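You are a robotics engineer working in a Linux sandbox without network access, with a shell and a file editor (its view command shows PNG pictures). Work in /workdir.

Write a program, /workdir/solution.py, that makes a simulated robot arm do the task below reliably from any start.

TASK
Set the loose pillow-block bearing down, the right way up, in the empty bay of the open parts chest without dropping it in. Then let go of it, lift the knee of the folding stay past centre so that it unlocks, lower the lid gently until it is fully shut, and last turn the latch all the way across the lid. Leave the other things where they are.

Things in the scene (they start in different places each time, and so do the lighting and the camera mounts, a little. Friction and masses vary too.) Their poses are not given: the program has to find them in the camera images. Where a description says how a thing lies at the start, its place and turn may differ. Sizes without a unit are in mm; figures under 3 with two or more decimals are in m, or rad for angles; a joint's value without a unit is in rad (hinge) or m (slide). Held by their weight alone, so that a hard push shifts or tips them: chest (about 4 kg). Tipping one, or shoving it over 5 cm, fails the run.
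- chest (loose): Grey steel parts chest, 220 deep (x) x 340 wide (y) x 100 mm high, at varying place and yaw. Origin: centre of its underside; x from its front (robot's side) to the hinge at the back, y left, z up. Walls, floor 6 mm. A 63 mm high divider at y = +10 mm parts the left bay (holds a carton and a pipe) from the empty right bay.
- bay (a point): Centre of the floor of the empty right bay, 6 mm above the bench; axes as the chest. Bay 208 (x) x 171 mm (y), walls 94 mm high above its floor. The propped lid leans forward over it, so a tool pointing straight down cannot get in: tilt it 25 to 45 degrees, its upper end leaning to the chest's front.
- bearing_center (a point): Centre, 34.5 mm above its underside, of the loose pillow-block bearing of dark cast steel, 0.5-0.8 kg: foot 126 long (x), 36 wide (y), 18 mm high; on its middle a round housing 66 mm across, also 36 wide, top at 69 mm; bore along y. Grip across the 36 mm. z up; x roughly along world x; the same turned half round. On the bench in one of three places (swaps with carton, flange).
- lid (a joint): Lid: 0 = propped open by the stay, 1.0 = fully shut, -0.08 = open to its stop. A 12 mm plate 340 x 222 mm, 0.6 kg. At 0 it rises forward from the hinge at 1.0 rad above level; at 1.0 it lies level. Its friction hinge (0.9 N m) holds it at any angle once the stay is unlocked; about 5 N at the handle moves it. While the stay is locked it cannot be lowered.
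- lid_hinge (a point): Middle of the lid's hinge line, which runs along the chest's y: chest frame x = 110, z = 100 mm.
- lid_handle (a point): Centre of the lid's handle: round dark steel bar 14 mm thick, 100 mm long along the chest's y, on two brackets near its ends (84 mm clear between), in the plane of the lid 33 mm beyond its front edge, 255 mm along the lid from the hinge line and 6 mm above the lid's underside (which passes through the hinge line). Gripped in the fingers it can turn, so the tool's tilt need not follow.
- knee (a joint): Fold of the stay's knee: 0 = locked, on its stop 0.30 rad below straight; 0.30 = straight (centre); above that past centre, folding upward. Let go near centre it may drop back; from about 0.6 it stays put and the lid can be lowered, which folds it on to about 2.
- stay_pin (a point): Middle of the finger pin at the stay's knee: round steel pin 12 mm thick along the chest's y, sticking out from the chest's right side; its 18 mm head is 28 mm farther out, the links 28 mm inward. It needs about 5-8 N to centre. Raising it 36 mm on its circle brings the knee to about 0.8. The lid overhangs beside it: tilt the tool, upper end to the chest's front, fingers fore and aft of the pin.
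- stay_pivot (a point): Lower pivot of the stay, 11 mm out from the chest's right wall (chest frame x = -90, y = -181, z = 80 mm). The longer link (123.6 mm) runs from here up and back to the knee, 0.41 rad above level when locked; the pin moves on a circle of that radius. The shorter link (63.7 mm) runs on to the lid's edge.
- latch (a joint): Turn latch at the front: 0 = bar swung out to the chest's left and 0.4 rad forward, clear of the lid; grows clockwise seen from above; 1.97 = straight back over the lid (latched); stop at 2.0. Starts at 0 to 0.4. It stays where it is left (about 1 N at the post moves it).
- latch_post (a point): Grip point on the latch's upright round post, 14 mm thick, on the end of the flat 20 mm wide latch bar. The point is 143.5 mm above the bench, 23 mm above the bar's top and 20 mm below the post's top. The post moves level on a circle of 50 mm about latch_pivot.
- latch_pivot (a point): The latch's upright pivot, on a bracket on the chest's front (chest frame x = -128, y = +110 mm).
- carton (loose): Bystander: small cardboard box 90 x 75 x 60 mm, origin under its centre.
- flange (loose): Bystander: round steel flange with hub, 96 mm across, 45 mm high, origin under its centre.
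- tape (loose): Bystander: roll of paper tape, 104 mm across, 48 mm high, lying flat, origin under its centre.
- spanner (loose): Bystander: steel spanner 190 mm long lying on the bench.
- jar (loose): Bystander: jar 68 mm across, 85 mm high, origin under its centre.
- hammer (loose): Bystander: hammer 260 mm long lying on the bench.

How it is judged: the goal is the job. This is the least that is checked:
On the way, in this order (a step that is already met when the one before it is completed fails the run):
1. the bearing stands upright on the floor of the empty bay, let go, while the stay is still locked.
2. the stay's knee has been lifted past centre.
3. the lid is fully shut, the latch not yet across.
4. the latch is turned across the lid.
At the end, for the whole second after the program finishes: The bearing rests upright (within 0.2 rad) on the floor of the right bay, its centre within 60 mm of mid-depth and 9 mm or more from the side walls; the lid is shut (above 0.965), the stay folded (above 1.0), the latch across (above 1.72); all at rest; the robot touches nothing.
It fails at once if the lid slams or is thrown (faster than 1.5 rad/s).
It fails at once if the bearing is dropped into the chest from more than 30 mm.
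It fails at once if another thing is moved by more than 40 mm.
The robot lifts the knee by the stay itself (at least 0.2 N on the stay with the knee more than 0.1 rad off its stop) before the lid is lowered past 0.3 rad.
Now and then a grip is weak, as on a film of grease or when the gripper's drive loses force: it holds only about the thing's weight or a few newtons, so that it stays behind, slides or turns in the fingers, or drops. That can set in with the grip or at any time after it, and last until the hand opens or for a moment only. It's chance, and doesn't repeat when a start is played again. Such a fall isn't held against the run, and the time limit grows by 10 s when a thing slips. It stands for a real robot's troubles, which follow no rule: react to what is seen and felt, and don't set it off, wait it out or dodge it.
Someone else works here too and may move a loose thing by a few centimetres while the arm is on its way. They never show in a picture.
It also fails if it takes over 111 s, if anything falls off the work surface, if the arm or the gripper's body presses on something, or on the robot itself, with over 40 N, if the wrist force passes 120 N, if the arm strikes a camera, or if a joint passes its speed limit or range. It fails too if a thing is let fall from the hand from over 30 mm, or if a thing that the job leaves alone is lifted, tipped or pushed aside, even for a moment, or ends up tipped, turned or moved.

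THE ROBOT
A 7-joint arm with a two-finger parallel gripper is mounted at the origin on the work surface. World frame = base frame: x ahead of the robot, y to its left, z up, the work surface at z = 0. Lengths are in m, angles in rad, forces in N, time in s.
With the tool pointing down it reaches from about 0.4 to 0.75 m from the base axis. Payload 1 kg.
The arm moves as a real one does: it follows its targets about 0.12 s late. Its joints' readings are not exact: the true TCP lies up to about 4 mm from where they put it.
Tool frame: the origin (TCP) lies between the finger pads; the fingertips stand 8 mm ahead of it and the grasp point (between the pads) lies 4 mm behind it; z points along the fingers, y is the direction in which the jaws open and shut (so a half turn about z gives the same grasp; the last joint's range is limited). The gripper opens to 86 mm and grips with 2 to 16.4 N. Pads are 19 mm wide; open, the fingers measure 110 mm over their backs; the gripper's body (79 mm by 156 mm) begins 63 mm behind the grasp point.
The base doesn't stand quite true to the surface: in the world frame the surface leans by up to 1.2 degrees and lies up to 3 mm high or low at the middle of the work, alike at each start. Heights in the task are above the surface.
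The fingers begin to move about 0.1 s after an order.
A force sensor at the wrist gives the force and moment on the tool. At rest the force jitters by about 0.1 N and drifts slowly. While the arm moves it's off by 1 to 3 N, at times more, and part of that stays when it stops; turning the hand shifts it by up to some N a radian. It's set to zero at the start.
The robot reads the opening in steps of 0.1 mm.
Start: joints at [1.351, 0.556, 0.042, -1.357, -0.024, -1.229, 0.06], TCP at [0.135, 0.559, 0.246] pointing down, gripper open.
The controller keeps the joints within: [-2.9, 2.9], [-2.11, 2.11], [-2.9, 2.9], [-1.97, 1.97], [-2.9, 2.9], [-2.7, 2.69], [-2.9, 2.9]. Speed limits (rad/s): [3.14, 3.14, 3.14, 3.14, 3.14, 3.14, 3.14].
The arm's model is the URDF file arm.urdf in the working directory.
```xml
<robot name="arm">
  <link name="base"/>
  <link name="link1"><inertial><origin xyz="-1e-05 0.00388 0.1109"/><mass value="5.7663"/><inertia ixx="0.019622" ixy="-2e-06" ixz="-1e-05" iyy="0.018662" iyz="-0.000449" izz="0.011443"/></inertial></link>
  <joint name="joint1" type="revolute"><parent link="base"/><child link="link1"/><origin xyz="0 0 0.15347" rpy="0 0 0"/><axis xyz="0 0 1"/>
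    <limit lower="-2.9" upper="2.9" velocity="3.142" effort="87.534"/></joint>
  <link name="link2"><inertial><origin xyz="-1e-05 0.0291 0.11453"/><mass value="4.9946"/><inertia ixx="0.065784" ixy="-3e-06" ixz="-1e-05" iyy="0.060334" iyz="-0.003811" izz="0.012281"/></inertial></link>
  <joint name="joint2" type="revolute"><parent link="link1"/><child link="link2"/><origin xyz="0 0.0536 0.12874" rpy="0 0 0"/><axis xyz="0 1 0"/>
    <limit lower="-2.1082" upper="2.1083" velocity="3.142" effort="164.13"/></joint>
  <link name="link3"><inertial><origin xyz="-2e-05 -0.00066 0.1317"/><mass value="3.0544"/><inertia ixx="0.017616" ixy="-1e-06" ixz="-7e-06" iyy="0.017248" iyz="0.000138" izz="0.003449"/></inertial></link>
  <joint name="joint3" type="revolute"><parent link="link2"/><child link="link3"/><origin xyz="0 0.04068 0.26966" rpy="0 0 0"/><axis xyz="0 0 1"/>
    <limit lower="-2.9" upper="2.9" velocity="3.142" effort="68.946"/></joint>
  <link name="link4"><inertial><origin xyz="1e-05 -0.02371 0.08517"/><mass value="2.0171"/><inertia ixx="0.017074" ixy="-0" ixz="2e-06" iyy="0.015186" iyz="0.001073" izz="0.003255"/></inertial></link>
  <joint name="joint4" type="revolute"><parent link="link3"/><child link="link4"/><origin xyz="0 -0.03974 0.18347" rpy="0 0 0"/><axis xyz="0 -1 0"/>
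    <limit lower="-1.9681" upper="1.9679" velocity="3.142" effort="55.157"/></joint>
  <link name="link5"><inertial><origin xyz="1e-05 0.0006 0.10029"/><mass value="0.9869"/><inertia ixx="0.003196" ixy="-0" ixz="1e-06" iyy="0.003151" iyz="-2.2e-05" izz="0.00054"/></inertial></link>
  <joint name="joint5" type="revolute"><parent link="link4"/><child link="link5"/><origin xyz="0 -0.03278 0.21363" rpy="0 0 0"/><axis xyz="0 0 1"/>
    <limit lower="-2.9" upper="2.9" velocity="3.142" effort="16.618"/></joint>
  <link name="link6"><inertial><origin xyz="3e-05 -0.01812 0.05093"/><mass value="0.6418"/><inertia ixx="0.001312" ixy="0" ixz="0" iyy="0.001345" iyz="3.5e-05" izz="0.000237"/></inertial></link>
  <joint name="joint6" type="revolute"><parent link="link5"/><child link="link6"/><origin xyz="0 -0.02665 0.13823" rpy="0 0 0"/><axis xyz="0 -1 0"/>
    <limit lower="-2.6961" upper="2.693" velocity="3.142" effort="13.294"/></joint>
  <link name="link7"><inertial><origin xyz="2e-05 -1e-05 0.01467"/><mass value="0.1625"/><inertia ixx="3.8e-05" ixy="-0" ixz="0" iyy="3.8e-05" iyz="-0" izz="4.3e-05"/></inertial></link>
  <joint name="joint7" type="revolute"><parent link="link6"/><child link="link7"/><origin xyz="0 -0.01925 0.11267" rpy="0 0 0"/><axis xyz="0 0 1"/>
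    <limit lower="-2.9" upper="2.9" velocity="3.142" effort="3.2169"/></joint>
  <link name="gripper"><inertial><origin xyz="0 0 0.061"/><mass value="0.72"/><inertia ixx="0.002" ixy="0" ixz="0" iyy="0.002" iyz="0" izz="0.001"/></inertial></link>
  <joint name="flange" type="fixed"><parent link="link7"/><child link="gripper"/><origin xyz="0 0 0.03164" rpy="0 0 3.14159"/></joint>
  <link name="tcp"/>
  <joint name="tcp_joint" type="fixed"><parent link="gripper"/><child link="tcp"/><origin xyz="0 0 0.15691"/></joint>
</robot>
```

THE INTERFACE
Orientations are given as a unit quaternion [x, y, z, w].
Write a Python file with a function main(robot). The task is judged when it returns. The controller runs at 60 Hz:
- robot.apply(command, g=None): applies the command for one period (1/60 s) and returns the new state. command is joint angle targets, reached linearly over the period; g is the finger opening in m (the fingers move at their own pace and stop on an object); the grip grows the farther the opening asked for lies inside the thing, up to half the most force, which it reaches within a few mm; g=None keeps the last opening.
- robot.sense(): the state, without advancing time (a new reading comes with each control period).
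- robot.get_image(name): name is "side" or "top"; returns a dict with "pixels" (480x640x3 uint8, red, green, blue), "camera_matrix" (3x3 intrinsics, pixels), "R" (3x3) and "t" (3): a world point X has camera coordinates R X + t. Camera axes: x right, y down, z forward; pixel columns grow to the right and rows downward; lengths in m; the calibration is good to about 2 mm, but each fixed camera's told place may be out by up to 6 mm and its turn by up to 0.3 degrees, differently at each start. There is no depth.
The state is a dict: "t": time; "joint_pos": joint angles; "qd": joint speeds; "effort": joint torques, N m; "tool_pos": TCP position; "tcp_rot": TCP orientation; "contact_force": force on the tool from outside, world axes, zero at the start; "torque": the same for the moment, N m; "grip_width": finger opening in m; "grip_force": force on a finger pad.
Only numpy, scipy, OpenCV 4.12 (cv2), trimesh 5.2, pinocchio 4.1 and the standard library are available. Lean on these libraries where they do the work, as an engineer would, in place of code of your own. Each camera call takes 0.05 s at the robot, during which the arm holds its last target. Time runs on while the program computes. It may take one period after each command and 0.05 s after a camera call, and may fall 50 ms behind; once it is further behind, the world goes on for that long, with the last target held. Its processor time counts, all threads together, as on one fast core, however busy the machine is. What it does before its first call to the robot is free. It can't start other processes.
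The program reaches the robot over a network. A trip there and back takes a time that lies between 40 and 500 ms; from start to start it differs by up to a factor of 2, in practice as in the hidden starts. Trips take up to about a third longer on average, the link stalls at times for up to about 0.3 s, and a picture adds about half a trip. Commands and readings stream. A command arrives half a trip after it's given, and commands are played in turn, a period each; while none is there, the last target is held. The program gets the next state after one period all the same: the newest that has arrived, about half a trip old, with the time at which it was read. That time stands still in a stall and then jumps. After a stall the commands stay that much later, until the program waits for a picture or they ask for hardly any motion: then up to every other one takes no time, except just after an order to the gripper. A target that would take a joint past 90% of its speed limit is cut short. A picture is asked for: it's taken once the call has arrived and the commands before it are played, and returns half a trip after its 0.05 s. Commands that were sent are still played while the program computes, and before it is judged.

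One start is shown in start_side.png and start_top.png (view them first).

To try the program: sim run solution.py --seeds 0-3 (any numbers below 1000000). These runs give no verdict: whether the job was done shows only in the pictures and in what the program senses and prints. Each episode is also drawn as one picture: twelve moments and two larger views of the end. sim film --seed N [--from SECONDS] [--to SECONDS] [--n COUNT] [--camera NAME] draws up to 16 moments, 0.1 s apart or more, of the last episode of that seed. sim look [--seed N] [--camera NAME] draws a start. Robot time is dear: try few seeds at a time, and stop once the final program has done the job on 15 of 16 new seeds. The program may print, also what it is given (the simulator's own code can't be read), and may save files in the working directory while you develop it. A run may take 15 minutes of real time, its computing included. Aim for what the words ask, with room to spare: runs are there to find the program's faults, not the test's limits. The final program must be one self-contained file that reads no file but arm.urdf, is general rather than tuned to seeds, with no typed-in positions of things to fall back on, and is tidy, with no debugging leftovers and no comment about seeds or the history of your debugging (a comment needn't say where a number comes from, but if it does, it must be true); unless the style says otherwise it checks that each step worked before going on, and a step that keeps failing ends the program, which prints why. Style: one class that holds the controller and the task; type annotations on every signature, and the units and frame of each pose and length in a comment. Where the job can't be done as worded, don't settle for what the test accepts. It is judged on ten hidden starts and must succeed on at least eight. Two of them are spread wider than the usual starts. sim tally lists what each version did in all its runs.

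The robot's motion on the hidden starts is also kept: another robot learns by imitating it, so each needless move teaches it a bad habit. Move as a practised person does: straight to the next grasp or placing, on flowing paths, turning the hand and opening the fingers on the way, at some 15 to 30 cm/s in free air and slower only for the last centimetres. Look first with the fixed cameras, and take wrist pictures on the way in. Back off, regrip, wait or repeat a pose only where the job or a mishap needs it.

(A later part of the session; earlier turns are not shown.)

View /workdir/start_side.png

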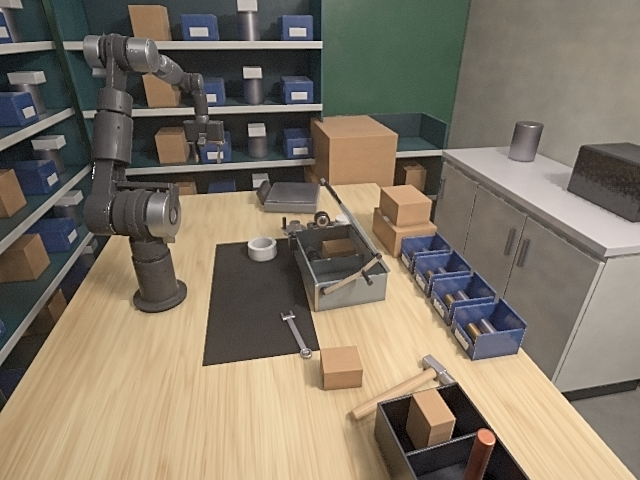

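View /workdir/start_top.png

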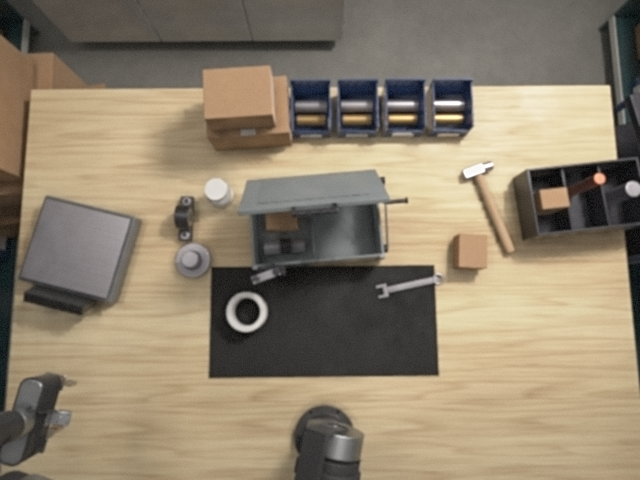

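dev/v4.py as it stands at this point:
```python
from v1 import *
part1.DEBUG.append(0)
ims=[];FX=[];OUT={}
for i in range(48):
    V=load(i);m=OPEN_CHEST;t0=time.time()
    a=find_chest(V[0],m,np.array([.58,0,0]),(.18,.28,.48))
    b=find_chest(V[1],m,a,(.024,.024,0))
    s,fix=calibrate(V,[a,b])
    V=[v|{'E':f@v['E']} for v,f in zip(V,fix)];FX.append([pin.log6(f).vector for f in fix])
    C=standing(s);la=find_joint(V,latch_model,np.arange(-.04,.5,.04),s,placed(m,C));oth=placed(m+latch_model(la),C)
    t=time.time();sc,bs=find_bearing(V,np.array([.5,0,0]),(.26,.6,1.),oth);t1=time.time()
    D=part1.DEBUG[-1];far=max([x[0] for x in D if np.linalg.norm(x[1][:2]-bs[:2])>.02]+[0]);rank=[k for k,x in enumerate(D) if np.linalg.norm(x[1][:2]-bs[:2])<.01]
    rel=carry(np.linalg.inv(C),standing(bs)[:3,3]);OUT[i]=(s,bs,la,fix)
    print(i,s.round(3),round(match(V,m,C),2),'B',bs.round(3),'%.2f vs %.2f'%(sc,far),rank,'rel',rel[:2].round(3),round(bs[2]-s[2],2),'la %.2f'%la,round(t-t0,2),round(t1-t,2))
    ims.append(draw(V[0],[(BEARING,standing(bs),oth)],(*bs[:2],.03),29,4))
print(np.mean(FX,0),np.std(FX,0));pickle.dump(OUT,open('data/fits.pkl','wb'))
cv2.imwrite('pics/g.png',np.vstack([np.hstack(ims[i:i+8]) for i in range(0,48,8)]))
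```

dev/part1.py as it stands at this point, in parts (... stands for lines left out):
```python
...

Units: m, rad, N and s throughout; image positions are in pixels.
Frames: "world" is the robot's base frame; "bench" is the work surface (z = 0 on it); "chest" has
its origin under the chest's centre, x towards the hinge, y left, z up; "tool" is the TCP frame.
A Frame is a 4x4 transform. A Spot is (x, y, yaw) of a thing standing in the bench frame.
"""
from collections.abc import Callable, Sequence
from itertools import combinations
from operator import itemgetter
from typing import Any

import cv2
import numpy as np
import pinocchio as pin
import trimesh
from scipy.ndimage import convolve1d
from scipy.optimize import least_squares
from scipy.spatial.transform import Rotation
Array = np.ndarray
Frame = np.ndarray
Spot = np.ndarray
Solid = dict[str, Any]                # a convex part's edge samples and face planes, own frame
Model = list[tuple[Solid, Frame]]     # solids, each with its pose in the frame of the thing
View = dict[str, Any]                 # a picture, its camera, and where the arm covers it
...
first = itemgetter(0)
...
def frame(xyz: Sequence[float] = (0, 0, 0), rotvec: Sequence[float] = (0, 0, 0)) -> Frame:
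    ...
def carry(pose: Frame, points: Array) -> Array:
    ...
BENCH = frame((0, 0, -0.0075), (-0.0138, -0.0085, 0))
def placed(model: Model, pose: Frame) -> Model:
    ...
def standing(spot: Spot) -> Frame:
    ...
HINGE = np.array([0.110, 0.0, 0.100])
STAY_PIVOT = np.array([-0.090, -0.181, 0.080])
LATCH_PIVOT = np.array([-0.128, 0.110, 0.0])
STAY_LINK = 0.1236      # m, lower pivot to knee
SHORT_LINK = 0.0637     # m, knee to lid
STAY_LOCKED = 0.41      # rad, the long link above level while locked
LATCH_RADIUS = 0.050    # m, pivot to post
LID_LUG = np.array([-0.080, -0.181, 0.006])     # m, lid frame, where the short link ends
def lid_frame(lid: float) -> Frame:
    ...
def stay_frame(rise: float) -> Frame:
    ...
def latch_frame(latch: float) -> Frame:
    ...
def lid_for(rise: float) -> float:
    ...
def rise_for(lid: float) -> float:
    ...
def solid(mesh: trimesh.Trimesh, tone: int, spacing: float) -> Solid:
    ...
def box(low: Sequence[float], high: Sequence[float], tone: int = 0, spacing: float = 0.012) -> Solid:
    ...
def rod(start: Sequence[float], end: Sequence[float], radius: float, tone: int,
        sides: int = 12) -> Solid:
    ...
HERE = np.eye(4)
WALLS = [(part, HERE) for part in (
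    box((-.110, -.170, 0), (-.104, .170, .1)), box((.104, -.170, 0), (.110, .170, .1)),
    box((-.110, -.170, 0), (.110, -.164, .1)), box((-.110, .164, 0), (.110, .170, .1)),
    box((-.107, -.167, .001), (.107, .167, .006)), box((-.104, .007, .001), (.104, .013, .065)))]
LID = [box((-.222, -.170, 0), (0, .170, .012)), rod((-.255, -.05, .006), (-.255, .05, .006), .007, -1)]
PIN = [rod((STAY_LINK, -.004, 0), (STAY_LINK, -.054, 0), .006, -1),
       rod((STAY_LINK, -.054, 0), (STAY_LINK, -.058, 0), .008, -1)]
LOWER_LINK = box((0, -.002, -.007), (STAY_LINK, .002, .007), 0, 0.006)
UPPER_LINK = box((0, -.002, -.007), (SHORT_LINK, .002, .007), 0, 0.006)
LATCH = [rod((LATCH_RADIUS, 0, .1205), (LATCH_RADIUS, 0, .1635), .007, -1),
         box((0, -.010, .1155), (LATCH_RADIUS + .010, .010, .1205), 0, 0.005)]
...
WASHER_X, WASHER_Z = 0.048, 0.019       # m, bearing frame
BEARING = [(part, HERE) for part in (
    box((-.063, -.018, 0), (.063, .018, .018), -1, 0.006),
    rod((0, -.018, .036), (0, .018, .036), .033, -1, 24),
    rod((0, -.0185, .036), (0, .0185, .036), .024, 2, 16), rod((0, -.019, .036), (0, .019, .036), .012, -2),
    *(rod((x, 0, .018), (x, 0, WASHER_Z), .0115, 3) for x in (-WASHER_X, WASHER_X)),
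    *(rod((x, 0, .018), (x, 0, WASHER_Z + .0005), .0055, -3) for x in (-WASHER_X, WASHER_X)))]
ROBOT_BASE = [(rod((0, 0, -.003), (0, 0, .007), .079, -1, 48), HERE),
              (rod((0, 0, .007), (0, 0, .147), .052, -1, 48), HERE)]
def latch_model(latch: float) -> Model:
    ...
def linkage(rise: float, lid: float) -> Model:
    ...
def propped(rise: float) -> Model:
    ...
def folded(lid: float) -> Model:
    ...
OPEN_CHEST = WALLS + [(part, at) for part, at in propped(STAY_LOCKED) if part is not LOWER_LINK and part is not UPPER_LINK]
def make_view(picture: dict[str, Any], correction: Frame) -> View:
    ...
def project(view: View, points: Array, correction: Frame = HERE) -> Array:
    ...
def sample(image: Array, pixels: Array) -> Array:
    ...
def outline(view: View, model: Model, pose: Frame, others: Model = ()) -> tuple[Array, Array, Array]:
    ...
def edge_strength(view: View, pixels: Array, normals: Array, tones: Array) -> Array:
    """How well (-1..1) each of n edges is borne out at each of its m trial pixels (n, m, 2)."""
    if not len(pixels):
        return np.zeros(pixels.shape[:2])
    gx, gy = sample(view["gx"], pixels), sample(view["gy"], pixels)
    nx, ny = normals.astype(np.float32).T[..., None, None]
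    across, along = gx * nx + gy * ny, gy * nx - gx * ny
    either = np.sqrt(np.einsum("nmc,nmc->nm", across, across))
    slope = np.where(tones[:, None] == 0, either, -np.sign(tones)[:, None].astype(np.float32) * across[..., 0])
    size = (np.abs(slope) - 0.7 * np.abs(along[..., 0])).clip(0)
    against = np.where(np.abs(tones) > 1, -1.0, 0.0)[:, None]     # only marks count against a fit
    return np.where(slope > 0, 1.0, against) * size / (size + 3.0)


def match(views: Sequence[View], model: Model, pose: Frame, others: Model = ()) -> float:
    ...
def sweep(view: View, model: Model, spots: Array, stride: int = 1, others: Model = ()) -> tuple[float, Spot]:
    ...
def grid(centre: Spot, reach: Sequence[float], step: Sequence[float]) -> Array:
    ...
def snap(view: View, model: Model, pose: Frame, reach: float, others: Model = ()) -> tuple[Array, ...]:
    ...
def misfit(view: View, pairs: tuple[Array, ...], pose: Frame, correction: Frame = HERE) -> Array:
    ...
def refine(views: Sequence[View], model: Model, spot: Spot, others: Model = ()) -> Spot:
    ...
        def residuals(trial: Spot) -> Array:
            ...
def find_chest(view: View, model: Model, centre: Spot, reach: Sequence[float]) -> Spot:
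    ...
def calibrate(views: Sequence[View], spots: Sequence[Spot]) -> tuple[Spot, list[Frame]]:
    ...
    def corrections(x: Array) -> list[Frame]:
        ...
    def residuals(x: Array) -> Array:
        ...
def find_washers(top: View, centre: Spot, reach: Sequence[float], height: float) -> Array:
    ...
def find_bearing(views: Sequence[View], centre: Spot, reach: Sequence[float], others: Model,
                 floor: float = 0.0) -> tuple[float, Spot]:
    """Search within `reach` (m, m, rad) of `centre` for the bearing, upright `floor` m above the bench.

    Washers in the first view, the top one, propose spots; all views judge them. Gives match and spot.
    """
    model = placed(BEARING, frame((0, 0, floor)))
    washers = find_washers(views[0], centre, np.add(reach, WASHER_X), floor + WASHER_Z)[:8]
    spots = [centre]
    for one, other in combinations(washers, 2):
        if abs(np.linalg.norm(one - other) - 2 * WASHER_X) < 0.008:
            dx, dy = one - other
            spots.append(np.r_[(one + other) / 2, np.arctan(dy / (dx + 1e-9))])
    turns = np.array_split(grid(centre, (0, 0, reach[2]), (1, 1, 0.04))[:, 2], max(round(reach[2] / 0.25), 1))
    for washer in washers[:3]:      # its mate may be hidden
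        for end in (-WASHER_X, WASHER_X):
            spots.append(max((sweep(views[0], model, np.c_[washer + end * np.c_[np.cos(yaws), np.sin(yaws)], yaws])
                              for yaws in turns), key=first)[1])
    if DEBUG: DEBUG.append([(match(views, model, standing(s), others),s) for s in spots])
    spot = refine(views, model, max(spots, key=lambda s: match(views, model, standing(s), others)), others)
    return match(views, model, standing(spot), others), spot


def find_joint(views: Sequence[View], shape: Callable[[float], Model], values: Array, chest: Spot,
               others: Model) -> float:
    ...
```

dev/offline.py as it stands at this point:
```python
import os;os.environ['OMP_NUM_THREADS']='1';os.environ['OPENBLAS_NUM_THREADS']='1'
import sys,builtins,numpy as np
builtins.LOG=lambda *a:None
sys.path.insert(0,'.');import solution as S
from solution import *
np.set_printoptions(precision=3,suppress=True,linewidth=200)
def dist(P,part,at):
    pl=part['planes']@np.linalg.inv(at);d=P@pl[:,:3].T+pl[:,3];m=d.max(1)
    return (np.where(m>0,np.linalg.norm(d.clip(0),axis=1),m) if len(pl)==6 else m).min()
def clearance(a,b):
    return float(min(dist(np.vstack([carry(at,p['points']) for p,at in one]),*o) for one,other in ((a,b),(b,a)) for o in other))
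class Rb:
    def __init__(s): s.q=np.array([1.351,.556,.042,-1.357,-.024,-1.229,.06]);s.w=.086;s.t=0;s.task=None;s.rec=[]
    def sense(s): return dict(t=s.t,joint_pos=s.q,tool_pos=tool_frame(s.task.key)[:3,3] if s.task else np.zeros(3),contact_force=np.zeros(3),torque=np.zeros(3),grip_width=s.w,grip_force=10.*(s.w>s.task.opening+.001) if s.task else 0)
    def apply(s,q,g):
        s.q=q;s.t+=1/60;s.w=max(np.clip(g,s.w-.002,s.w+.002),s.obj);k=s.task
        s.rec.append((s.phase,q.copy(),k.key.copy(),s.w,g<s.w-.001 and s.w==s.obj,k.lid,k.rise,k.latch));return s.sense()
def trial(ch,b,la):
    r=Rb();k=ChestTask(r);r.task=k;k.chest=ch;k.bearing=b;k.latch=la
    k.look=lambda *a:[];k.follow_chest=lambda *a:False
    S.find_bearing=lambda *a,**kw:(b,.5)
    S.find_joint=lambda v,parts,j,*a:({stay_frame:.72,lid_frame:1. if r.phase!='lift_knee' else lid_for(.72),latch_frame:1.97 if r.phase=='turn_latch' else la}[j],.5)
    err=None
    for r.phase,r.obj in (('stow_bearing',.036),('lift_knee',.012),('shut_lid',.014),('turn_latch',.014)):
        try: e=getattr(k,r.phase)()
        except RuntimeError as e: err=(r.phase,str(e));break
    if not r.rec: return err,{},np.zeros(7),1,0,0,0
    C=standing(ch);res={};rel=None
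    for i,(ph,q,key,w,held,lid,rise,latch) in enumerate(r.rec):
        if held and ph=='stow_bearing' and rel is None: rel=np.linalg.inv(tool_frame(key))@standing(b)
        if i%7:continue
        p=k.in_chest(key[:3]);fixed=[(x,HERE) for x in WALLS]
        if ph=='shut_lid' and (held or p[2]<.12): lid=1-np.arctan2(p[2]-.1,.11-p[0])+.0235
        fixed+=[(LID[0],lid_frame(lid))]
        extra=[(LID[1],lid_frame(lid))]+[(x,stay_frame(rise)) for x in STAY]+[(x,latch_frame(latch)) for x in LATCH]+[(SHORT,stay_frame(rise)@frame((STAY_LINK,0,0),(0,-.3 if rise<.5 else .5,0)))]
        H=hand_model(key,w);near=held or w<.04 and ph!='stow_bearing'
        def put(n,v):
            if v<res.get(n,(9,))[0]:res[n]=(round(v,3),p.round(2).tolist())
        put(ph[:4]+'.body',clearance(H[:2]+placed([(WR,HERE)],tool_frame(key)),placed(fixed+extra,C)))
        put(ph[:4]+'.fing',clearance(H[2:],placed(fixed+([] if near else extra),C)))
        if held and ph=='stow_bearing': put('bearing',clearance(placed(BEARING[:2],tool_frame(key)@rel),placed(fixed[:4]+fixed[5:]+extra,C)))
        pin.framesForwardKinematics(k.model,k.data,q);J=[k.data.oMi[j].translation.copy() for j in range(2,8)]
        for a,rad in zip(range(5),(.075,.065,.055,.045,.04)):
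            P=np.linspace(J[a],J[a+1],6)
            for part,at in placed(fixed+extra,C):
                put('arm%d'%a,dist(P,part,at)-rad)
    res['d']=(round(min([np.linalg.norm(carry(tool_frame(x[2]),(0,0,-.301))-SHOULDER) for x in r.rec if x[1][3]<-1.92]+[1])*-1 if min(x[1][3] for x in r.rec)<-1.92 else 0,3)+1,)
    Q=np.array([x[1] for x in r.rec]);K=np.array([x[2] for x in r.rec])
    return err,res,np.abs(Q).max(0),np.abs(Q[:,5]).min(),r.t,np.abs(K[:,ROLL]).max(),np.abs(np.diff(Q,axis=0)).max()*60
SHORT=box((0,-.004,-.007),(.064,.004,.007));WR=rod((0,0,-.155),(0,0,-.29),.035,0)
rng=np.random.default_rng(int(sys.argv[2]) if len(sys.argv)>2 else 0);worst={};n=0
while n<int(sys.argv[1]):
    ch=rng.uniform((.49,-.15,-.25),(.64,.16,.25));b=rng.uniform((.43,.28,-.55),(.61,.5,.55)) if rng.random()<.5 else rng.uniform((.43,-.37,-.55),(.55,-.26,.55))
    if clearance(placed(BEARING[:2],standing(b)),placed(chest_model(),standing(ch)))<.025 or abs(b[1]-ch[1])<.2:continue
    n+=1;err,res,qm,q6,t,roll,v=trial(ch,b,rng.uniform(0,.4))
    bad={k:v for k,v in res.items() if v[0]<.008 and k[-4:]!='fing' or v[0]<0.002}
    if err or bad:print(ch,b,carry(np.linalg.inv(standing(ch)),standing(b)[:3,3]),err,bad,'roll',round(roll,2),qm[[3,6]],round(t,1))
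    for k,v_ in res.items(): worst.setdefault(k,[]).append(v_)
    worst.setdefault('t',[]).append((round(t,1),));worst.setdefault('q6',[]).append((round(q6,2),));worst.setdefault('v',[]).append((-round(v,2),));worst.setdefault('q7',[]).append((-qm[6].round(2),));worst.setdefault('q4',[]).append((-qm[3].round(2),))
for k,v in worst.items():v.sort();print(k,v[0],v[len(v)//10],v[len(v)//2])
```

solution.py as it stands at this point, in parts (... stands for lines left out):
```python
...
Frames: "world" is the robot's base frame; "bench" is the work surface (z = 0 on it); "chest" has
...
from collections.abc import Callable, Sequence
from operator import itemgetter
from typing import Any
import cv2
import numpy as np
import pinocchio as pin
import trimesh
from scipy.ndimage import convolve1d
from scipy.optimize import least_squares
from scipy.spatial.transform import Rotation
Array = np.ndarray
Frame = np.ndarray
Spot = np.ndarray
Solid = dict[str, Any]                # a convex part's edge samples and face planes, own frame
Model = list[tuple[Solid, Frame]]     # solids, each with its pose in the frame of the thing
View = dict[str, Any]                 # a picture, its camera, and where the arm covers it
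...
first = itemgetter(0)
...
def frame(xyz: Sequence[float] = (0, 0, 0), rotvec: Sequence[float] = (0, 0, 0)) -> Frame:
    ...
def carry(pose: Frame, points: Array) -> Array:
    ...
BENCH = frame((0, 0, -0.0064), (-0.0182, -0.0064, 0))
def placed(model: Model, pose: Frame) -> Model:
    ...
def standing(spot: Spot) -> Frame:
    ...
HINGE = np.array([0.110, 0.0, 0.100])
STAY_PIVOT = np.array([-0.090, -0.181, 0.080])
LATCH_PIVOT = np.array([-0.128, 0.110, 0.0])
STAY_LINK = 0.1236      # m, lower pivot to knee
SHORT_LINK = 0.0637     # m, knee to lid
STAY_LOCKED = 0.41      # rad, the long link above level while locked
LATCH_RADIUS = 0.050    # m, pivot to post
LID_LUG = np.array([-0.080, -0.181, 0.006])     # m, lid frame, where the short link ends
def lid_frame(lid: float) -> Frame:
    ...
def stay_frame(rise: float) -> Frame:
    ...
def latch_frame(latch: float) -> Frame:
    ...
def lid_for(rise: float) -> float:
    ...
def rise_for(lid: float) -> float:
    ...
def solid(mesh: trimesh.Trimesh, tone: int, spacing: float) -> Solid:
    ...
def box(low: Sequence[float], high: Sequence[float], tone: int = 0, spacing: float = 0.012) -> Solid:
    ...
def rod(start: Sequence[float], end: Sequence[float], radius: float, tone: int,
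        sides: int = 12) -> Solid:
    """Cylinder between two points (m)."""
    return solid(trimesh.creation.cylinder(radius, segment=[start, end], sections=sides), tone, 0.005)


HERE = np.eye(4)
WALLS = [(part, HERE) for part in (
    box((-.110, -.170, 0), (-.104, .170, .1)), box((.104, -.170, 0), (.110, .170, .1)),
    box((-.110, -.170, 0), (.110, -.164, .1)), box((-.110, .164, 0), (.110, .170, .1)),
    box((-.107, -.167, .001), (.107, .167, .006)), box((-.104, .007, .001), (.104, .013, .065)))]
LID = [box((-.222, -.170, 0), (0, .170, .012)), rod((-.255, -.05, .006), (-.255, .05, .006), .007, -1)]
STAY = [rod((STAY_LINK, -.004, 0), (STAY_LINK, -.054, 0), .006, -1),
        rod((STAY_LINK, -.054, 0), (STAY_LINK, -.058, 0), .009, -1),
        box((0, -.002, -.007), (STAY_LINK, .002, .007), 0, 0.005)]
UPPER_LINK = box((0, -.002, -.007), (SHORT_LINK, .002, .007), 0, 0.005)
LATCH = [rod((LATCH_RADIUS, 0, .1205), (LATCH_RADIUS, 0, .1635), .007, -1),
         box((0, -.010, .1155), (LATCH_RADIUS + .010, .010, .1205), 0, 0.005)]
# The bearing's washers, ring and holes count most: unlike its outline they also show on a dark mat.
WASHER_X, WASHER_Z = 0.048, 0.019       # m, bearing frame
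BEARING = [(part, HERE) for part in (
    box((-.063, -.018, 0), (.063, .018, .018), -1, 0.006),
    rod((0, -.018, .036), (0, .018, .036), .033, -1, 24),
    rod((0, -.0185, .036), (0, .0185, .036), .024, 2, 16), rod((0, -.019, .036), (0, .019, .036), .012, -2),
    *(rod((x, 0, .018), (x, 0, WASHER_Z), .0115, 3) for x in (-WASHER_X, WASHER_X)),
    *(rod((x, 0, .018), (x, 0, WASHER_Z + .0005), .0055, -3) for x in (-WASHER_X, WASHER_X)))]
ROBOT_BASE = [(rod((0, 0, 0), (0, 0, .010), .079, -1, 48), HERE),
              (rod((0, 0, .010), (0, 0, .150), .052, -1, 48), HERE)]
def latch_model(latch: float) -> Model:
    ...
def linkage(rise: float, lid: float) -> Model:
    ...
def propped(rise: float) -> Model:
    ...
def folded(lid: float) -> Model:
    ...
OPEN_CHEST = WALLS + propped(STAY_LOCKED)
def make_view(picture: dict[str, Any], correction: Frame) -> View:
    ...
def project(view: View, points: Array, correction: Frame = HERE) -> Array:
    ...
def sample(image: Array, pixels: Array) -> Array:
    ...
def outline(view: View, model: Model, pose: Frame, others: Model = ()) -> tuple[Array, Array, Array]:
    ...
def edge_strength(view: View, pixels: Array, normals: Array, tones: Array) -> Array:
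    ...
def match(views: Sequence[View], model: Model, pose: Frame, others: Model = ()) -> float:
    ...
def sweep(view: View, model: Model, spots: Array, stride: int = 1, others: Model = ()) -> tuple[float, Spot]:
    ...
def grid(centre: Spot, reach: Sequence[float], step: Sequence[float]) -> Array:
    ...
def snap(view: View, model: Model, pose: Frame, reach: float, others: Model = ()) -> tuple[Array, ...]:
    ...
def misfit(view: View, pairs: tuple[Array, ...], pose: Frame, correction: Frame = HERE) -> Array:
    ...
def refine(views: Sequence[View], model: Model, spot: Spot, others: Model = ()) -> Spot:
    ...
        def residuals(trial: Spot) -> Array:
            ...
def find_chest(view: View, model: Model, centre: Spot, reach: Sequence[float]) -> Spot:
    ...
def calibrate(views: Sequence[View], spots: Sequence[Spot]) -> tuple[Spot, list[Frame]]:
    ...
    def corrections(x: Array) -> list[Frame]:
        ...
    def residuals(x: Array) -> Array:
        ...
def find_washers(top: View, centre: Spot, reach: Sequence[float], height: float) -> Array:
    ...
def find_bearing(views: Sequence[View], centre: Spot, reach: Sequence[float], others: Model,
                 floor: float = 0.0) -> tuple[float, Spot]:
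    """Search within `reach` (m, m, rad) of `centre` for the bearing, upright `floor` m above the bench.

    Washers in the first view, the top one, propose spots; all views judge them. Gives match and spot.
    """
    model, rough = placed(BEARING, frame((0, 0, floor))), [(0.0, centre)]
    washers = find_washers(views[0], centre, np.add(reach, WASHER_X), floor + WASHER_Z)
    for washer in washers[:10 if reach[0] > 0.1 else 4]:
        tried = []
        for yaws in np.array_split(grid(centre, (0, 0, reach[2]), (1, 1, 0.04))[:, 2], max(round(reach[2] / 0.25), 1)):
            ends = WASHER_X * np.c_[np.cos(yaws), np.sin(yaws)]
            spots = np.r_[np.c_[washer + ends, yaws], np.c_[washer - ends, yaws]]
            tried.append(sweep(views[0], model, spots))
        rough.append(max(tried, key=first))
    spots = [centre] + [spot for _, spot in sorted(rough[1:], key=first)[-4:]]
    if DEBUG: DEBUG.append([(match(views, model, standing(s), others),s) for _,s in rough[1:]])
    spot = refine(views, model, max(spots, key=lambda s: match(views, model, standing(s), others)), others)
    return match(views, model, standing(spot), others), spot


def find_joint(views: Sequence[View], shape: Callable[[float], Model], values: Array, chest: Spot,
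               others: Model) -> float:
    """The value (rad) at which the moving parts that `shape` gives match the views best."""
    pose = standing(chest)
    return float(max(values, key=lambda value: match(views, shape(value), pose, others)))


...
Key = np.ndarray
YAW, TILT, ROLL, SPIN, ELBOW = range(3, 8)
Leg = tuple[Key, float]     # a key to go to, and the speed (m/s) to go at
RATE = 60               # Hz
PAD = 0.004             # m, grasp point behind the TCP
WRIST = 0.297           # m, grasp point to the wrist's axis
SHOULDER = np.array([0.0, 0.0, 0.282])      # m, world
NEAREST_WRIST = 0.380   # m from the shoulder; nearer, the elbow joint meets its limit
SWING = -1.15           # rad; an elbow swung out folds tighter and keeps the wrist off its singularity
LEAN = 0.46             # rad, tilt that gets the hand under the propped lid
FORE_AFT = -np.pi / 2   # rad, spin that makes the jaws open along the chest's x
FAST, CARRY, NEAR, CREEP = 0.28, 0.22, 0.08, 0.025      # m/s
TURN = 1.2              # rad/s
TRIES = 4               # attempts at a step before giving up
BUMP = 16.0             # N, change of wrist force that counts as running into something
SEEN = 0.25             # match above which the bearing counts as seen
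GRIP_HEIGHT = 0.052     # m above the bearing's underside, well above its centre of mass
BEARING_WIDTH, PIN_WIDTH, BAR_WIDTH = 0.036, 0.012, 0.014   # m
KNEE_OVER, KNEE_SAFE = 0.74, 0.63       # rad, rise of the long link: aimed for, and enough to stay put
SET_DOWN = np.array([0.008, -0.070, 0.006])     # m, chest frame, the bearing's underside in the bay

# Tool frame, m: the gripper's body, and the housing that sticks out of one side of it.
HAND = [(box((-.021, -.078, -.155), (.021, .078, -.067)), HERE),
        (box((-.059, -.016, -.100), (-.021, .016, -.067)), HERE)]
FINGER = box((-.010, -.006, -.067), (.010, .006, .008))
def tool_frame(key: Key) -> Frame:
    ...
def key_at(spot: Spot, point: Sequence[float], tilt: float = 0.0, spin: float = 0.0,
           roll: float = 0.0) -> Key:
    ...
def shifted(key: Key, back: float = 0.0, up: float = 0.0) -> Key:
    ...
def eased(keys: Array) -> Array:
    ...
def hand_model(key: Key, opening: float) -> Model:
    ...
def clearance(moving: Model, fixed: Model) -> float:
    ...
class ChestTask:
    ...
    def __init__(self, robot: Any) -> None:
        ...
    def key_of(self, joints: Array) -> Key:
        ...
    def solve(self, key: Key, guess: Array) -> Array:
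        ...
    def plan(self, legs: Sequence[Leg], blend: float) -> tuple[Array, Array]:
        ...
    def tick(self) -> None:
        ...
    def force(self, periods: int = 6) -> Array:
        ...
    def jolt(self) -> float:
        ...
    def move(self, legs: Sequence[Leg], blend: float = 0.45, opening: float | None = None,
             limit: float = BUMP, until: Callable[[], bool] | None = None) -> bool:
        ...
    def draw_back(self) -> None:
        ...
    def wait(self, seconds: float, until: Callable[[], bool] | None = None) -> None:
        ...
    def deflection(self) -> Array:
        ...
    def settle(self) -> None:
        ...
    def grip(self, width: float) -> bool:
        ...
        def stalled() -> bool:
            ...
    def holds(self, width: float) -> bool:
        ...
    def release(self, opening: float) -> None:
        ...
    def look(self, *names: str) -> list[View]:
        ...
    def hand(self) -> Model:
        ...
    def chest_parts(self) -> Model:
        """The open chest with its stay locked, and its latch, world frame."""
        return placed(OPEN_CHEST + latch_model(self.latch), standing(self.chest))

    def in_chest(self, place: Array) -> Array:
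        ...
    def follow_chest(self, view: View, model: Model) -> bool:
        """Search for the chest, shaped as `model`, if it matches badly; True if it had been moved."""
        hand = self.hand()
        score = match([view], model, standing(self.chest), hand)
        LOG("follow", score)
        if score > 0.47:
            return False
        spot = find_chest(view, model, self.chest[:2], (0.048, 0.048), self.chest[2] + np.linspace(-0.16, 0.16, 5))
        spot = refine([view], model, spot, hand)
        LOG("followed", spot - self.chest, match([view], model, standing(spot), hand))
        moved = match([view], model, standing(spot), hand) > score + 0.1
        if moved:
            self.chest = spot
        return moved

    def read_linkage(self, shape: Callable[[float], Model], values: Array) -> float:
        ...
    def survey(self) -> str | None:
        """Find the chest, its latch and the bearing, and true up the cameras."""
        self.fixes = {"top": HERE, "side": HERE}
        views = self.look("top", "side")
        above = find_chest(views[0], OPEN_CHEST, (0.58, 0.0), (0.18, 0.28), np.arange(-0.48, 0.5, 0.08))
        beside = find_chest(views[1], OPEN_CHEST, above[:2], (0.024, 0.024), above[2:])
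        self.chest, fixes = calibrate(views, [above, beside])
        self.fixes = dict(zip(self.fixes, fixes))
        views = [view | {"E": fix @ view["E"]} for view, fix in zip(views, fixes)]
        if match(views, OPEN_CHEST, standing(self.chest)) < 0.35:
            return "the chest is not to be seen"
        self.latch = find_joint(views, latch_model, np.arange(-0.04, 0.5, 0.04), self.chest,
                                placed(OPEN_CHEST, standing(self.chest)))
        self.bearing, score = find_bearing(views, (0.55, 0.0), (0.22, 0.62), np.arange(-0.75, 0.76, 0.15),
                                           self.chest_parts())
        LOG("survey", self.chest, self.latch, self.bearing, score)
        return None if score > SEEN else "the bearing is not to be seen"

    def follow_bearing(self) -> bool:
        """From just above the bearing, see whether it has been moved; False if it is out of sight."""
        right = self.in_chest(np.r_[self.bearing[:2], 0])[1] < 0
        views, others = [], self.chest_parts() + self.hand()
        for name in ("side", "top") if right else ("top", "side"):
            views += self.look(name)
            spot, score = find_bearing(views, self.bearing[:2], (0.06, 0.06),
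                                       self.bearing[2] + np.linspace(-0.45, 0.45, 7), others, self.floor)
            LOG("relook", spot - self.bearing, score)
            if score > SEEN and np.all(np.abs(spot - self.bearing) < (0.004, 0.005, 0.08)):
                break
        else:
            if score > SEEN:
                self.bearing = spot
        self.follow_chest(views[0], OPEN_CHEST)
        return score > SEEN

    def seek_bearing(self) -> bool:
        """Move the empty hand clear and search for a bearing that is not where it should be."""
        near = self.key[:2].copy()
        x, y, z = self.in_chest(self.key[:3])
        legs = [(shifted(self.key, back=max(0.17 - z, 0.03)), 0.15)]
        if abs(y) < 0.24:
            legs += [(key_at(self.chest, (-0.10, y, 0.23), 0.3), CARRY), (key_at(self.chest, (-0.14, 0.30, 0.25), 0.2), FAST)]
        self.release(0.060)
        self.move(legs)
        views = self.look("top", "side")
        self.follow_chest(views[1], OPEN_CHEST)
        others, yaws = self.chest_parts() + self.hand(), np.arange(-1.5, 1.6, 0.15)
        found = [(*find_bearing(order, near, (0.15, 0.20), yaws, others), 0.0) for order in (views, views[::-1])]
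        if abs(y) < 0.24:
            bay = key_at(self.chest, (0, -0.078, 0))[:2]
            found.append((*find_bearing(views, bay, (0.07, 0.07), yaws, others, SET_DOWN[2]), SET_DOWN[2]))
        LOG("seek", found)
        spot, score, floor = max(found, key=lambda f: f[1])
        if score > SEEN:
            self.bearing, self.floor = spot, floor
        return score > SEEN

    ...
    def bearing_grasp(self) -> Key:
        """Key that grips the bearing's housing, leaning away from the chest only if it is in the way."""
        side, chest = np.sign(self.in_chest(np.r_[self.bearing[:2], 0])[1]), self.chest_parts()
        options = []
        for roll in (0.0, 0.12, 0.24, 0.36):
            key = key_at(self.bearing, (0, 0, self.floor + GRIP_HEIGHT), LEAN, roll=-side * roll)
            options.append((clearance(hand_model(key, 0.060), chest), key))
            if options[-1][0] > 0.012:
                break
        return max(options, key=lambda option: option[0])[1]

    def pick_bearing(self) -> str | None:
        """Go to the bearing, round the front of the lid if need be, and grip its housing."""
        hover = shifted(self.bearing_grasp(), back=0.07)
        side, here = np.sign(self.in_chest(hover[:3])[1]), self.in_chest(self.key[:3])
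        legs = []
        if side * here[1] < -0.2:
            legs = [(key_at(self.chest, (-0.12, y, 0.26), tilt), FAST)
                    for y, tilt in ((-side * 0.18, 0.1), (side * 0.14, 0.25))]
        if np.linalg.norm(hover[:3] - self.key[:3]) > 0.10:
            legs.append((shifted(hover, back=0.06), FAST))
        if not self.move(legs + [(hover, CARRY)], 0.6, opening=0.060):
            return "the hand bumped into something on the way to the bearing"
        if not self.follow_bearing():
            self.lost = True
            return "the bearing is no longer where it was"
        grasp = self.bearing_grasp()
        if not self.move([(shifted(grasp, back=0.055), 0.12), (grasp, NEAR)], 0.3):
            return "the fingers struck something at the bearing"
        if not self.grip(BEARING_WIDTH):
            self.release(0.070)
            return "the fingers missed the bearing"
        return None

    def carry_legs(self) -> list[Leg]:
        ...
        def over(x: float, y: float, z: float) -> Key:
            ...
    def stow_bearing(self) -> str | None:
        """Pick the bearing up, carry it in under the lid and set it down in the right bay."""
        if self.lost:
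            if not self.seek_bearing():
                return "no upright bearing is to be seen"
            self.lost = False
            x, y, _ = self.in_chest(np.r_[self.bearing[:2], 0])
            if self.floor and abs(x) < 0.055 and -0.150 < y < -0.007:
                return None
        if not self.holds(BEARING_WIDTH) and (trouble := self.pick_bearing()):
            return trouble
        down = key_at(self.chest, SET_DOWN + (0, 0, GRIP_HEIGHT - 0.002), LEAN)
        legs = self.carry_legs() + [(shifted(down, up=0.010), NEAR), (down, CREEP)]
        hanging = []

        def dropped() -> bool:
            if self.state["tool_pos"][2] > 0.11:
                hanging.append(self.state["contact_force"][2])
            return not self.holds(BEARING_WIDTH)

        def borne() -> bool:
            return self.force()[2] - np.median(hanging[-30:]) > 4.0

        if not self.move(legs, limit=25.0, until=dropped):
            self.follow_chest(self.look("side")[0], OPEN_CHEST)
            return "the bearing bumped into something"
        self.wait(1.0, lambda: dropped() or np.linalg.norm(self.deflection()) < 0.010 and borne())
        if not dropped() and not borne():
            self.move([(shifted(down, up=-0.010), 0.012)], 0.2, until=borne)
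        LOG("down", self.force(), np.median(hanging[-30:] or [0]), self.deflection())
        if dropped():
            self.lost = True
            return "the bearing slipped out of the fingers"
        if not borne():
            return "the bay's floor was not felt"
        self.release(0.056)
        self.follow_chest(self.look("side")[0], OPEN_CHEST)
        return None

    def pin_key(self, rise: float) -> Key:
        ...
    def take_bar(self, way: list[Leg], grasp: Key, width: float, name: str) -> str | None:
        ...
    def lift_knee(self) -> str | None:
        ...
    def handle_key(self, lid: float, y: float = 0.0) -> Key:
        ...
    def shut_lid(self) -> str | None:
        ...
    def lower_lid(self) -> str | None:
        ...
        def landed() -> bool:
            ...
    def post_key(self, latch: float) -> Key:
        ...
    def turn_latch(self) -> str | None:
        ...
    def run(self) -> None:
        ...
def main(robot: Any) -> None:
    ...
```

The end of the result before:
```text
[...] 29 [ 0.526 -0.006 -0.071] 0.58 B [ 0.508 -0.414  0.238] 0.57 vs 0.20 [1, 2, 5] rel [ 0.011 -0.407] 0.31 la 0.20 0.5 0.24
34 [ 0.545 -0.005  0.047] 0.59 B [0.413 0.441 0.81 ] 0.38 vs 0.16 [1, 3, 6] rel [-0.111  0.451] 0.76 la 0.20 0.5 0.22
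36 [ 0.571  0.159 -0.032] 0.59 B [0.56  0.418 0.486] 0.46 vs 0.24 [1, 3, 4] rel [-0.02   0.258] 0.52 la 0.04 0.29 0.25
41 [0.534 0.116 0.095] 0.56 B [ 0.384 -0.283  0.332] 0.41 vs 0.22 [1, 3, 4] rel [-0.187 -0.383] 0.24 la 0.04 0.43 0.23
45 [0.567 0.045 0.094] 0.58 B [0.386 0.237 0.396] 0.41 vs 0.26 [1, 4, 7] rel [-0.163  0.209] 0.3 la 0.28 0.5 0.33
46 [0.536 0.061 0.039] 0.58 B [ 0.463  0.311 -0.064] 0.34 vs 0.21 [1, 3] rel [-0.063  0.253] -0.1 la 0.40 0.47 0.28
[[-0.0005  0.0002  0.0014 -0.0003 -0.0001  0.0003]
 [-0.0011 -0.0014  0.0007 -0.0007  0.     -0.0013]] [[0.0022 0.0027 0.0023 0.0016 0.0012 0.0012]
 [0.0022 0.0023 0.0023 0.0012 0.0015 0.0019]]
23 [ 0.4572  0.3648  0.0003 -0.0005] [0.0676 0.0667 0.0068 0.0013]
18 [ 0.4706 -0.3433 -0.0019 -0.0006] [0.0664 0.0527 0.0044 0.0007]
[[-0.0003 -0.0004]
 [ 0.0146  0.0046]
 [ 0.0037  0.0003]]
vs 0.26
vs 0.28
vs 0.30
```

```bash
cd /workdir; python - <<'E'
p=open('dev/part1.py').read()
a=p.index("    against = np.where");b=p.index("def match")
p=p[:a]+'''    size -= np.minimum(size, 2.5) * ((slope < 0) & (tones[:, None] == -1))     # a dark part may outshine the mat
    return np.sign(slope) * size / (size + 3.0)


'''+p[b:]
open('dev/part1.py','w').write(p)
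E
python dev/v4.py > /tmp/v4; grep -o "0.[0-9]* vs 0.[0-9]*" /tmp/v4 | sort | head -8; grep -o "vs 0.[0-9]*" /tmp/v4| sort | tail -3; grep -E "^12 " /tmp/v4
```

```text
0.31 vs 0.25
0.34 vs 0.21
0.38 vs 0.15
0.38 vs 0.17
0.39 vs 0.26
0.40 vs 0.16
0.41 vs 0.18
0.41 vs 0.20
vs 0.28
vs 0.28
vs 0.29
12 [ 0.569 -0.005 -0.094] 0.61 B [ 0.394  0.239 -0.125] 0.31 vs 0.25 [1, 3, 4] rel [-0.197  0.226] -0.03 la 0.08 0.3 0.18
```

```bash
cd /workdir; python - <<'E'
p=open('dev/part1.py').read()
a=p.index('    spots = [centre]\n');b=p.index('def find_joint')
p=p[:a]+'''    spots = [(0.0, centre)]     # each with a bonus to its match
    for one, other in combinations(washers, 2):
        if abs(np.linalg.norm(one - other) - 2 * WASHER_X) < 0.007:
            dx, dy = one - other
            spots.append((0.08, np.r_[(one + other) / 2, np.arctan(dy / (dx + 1e-9))]))
    turns = np.array_split(grid(centre, (0, 0, reach[2]), (1, 1, 0.04))[:, 2], max(round(reach[2] / 0.25), 1))
    for washer, end in product(washers[:3], (-WASHER_X, WASHER_X)):      # the other washer may be hidden
        tried = [sweep(views[0], model, np.c_[washer + end * np.c_[np.cos(yaws), np.sin(yaws)], yaws]) for yaws in turns]
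        spots.append((0.0, max(tried, key=first)[1]))
    if DEBUG: DEBUG.append([(b+match(views, model, standing(s), others),s) for b,s in spots])
    bonus, spot = max(spots, key=lambda s: s[0] + match(views, model, standing(s[1]), others))
    spot = refine(views, model, spot, others)
    return bonus + match(views, model, standing(spot), others), spot


'''+p[b:]
p=p.replace("import combinations","import combinations, product").replace("floor + WASHER_Z)[:8]","floor + WASHER_Z)[:6]")
p=p.replace("# The bearing's washers,","BRACKET = box((-.142, .096, .050), (-.110, .124, .126))\n# The bearing's washers,")
open('dev/part1.py','w').write(p)
s=open('dev/part2.py').read()
s=s.replace("placed(OPEN_CHEST + latch_model(self.latch), standing(self.chest))","placed(WALLS + propped(STAY_LOCKED) + latch_model(self.latch) + [(BRACKET, HERE)], standing(self.chest))")
s=s.replace("find_chest(view, model, self.chest[:2], (0.048, 0.048), self.chest[2] + np.linspace(-0.16, 0.16, 5))","find_chest(view, model, self.chest, (0.048, 0.048, 0.16))")
s=s.replace("(0.58, 0.0), (0.18, 0.28), np.arange(-0.48, 0.5, 0.08))","np.array([0.58, 0, 0]), (0.16, 0.28, 0.48))").replace("above[:2], (0.024, 0.024), above[2:])","above, (0.024, 0.024, 0))")
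a=s.index("        self.bearing, score = find_bearing");b=s.index('        LOG("survey"')
s=s[:a]+"        score, self.bearing = find_bearing(views, np.array([0.5, 0, 0]), (0.28, 0.6, 1.2), self.chest_parts())\n"+s[b:]
a=s.index("    def follow_bearing");b=s.index('    def seek_bearing')
s=s[:a]+'''    def follow_bearing(self) -> bool:
        """From just above the bearing, see whether it has been moved; False if it is out of sight."""
        views, others, washer = [], self.chest_parts() + self.hand(), (WASHER_X, 0, 0)
        for name in ("top", "side"):
            views += self.look(name)
            score, spot = find_bearing(views, self.bearing, (0.06, 0.06, 0.3), others, self.floor)
            shift = np.linalg.norm(carry(standing(spot), washer) - carry(standing(self.bearing), washer))
            LOG("relook", spot - self.bearing, score, shift)
            if score > SEEN and shift < 0.004 and abs(spot[2] - self.bearing[2]) < 0.1:
                break
        else:
            if score > SEEN:
                self.bearing = spot
        self.follow_chest(views[-1], OPEN_CHEST)
        return score > SEEN

'''+s[b:]
a=s.index("        others, yaws = self.chest_parts()");b=s.index('        if score > SEEN:\n            self.bearing, self.floor')
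s=s[:a]+'''        others = self.chest_parts() + self.hand()
        found = [(*find_bearing(views, near, (0.20, 0.30, 1.56), others), 0.0)]
        if abs(y) < 0.24:
            middle = np.r_[self.chest[:2], 0]
            found.append((*find_bearing(views, middle, (0.08, 0.15, 1.56), others, SET_DOWN[2]), SET_DOWN[2]))
        LOG("seek", found)
        score, spot, floor = max(found, key=first)
'''+s[b:]
s=s.replace("near = self.key[:2].copy()","near = np.r_[self.key[:2], 0]").replace("self.release(0.060)","self.release(OPEN)").replace("hand_model(key, 0.060)","hand_model(key, OPEN)").replace("opening=0.060","opening=OPEN").replace("self.release(0.056)","self.release(OPEN)")
s=s.replace("BEARING_WIDTH, PIN","OPEN = 0.056            # m between the pads to take or leave the bearing; wider might touch its neighbours\nBEARING_WIDTH, PIN",1)
s=s.replace('''        return max(options, key=lambda option: option[0])[1]''','''        gap, key = max(options, key=first)
        if gap < -0.004:
            raise RuntimeError("the bearing stands too close to the chest for the hand")
        return key''')
open('dev/part2.py','w').write(s)
o=open('dev/offline.py').read()
o=o.replace("S.find_bearing=lambda *a,**kw:(b,.5)","S.find_bearing=lambda *a,**kw:(.5,b)").replace("k.look=lambda *a:[]","k.look=lambda *a:[0]")
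a=o.index("    S.find_joint=");b=o.index("    err=None")
o=o[:a]+"    S.find_joint=lambda v,j,*a:{propped:.72,folded:1.,latch_model:1.97}[j]\n"+o[b:]
o=o.replace("fixed=[(x,HERE) for x in WALLS]","fixed=list(WALLS)").replace("for x in STAY]","for x in PIN+[LOWER_LINK]]+[(BRACKET,HERE)]")
o=o.replace("contact_force=np.zeros(3)","qd=np.zeros(7),contact_force=np.array([0,0,10.*(s.task is not None and s.task.opening==0 and s.task.key[2]<(.058 if s.phase=='stow_bearing' and abs(s.task.in_chest(s.task.key[:3])[1])<.1 else .1 if s.phase=='shut_lid' else 0))])").replace("s.task=None;","s.task=None;s.phase='';")
o=o.replace("        try: e=getattr(k,r.phase)()\n","        try:\n            e=getattr(k,r.phase)()\n            if e:err=e\n")
a=o.index("    ch=rng.uniform");b=o.index("    n+=1")
o=o[:a]+'''    i=(n+12*int(sys.argv[2]))%48;ch,b,la,_=F[i]
    if n>=12: a=rng.uniform(0,6.28);b=b+np.array([np.cos(a),np.sin(a),0])*.035;ch=ch+rng.uniform(-1,1,3)*(.025,.025,.06)
    if clearance(placed(BEARING[:2],standing(b)),placed(OPEN_CHEST,standing(ch)))<.015:continue
'''+o[b:]
o=o.replace("rng.uniform(0,.4))","la)").replace("SHORT=","import pickle;F=pickle.load(open('data/fits.pkl','rb'));SHORT=",1).replace("if err or bad:print(ch","if err or bad:print('>',i,n>12,ch")
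open('dev/offline.py','w').write(o)
E
python dev/v4.py > /tmp/v4; grep -o "0.[0-9]* vs 0.[0-9]*" /tmp/v4 | sort | head -4; grep -o "vs 0.[0-9]*" /tmp/v4| sort | tail -2
cat dev/part1.py dev/part2.py > solution.py; (for i in 0 1 2 3; do python dev/offline.py 60 $i | sed 's/np.float64//g' > /tmp/o$i & done; wait); grep -h '^>' /tmp/o?; cat /tmp/o? | grep -v '^>' | sort | awk 'NR%4==1'
```

```text
0.39 vs 0.25
0.42 vs 0.21
0.46 vs 0.15
0.46 vs 0.25
vs 0.29
vs 0.30
> 45 True [0.572 0.062 0.051] [0.353 0.226 0.396] [-0.211  0.175  0.   ] None {'bearing': (-0.015, [-0.14, 0.1, 0.14])} roll 0.3 [1.92  2.262] 23.9
> 45 True [0.572 0.063 0.086] [0.351 0.234 0.396] [-0.206  0.189 -0.   ] None {'bearing': (-0.018, [-0.16, 0.13, 0.14])} roll 0.3 [1.919 2.222] 23.9
> 46 True [0.541 0.077 0.039] [ 0.49   0.289 -0.064] [-0.043  0.213 -0.   ] None {'stow.fing': (0.001, [-0.04, 0.21, 0.05])} roll 0.36 [1.892 2.308] 24.3
> 24 True [ 0.523  0.035 -0.046] [ 0.349  0.25  -0.526] [-0.183  0.206  0.   ] None {'bearing': (0.005, [-0.16, 0.22, 0.13])} roll 0.3 [1.9   2.317] 24.7
> 12 True [ 0.558  0.013 -0.121] [ 0.382  0.205 -0.125] [-0.198  0.169  0.   ] None {'bearing': (-0.018, [-0.14, 0.1, 0.14])} roll 0.3 [1.926 2.36 ] 24.0
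> 46 True [0.545 0.064 0.059] [ 0.467  0.276 -0.064] [-0.065  0.216 -0.   ] None {'stow.body': (0.003, [-0.07, 0.22, 0.05])} roll 0.36 [1.877 2.255] 24.2
arm0 ((0.097), [-0.02, -0.32, 0.05]) ((0.123), [-0.03, -0.28, 0.05]) ((0.143), [-0.12, -0.24, 0.05])
arm1 ((0.041), [-0.0, -0.44, 0.05]) ((0.089), [-0.03, -0.26, 0.05]) ((0.125), [-0.11, -0.35, 0.05])
arm2 ((0.037), [0.02, -0.26, 0.05]) ((0.062), [0.01, -0.07, 0.06]) ((0.079), [0.01, -0.07, 0.06])
arm3 ((0.024), [0.01, -0.07, 0.06]) ((0.033), [0.01, -0.07, 0.06]) ((0.033), [0.01, -0.07, 0.06])
arm4 ((0.016), [0.0, -0.07, 0.09]) ((0.023), [0.0, -0.07, 0.09]) ((0.023), [0.01, -0.07, 0.09])
bearing (-0.015, [-0.14, 0.1, 0.14]) (0.018, [-0.02, -0.07, 0.16]) (0.019, [-0.03, 0.14, 0.19])
d ((0.614),) (1,) (1,)
lift.body (0.016, [-0.07, -0.17, 0.17]) (0.017, [0.01, -0.07, 0.06]) (0.017, [0.01, -0.07, 0.06])
lift.fing (0.012, [0.02, -0.21, 0.13]) (0.012, [0.02, -0.21, 0.13]) (0.013, [0.02, -0.21, 0.14])
q4 ((-1.93),) ((-1.9),) ((-1.8),)
q6 ((0.53),) ((0.64),) ((0.76),)
q7 ((-2.59),) ((-2.51),) ((-2.22),)
shut.body (0.016, [-0.01, -0.22, 0.19]) (0.016, [-0.01, -0.22, 0.19]) (0.017, [-0.01, -0.22, 0.19])
shut.fing (0.007, [-0.15, -0.0, 0.1]) (0.007, [-0.15, -0.0, 0.1]) (0.008, [-0.15, -0.0, 0.1])
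stow.body (0.003, [-0.07, 0.22, 0.05]) (0.017, [0.01, -0.07, 0.06]) (0.017, [0.01, -0.07, 0.06])
stow.fing (0.001, [-0.04, 0.21, 0.05]) (0.035, [0.01, -0.07, 0.06]) (0.035, [0.01, -0.07, 0.06])
t (23.9,) (24.3,) (25.1,)
turn.body (0.045, [-0.15, -0.0, 0.1]) (0.047, [-0.15, -0.0, 0.1]) (0.047, [-0.15, -0.0, 0.1])
turn.fing (0.006, [-0.15, -0.0, 0.1]) (0.007, [-0.15, -0.0, 0.1]) (0.007, [-0.15, 0.0, 0.1])
v ((-1.91),) ((-1.81),) ((-1.38),)
```

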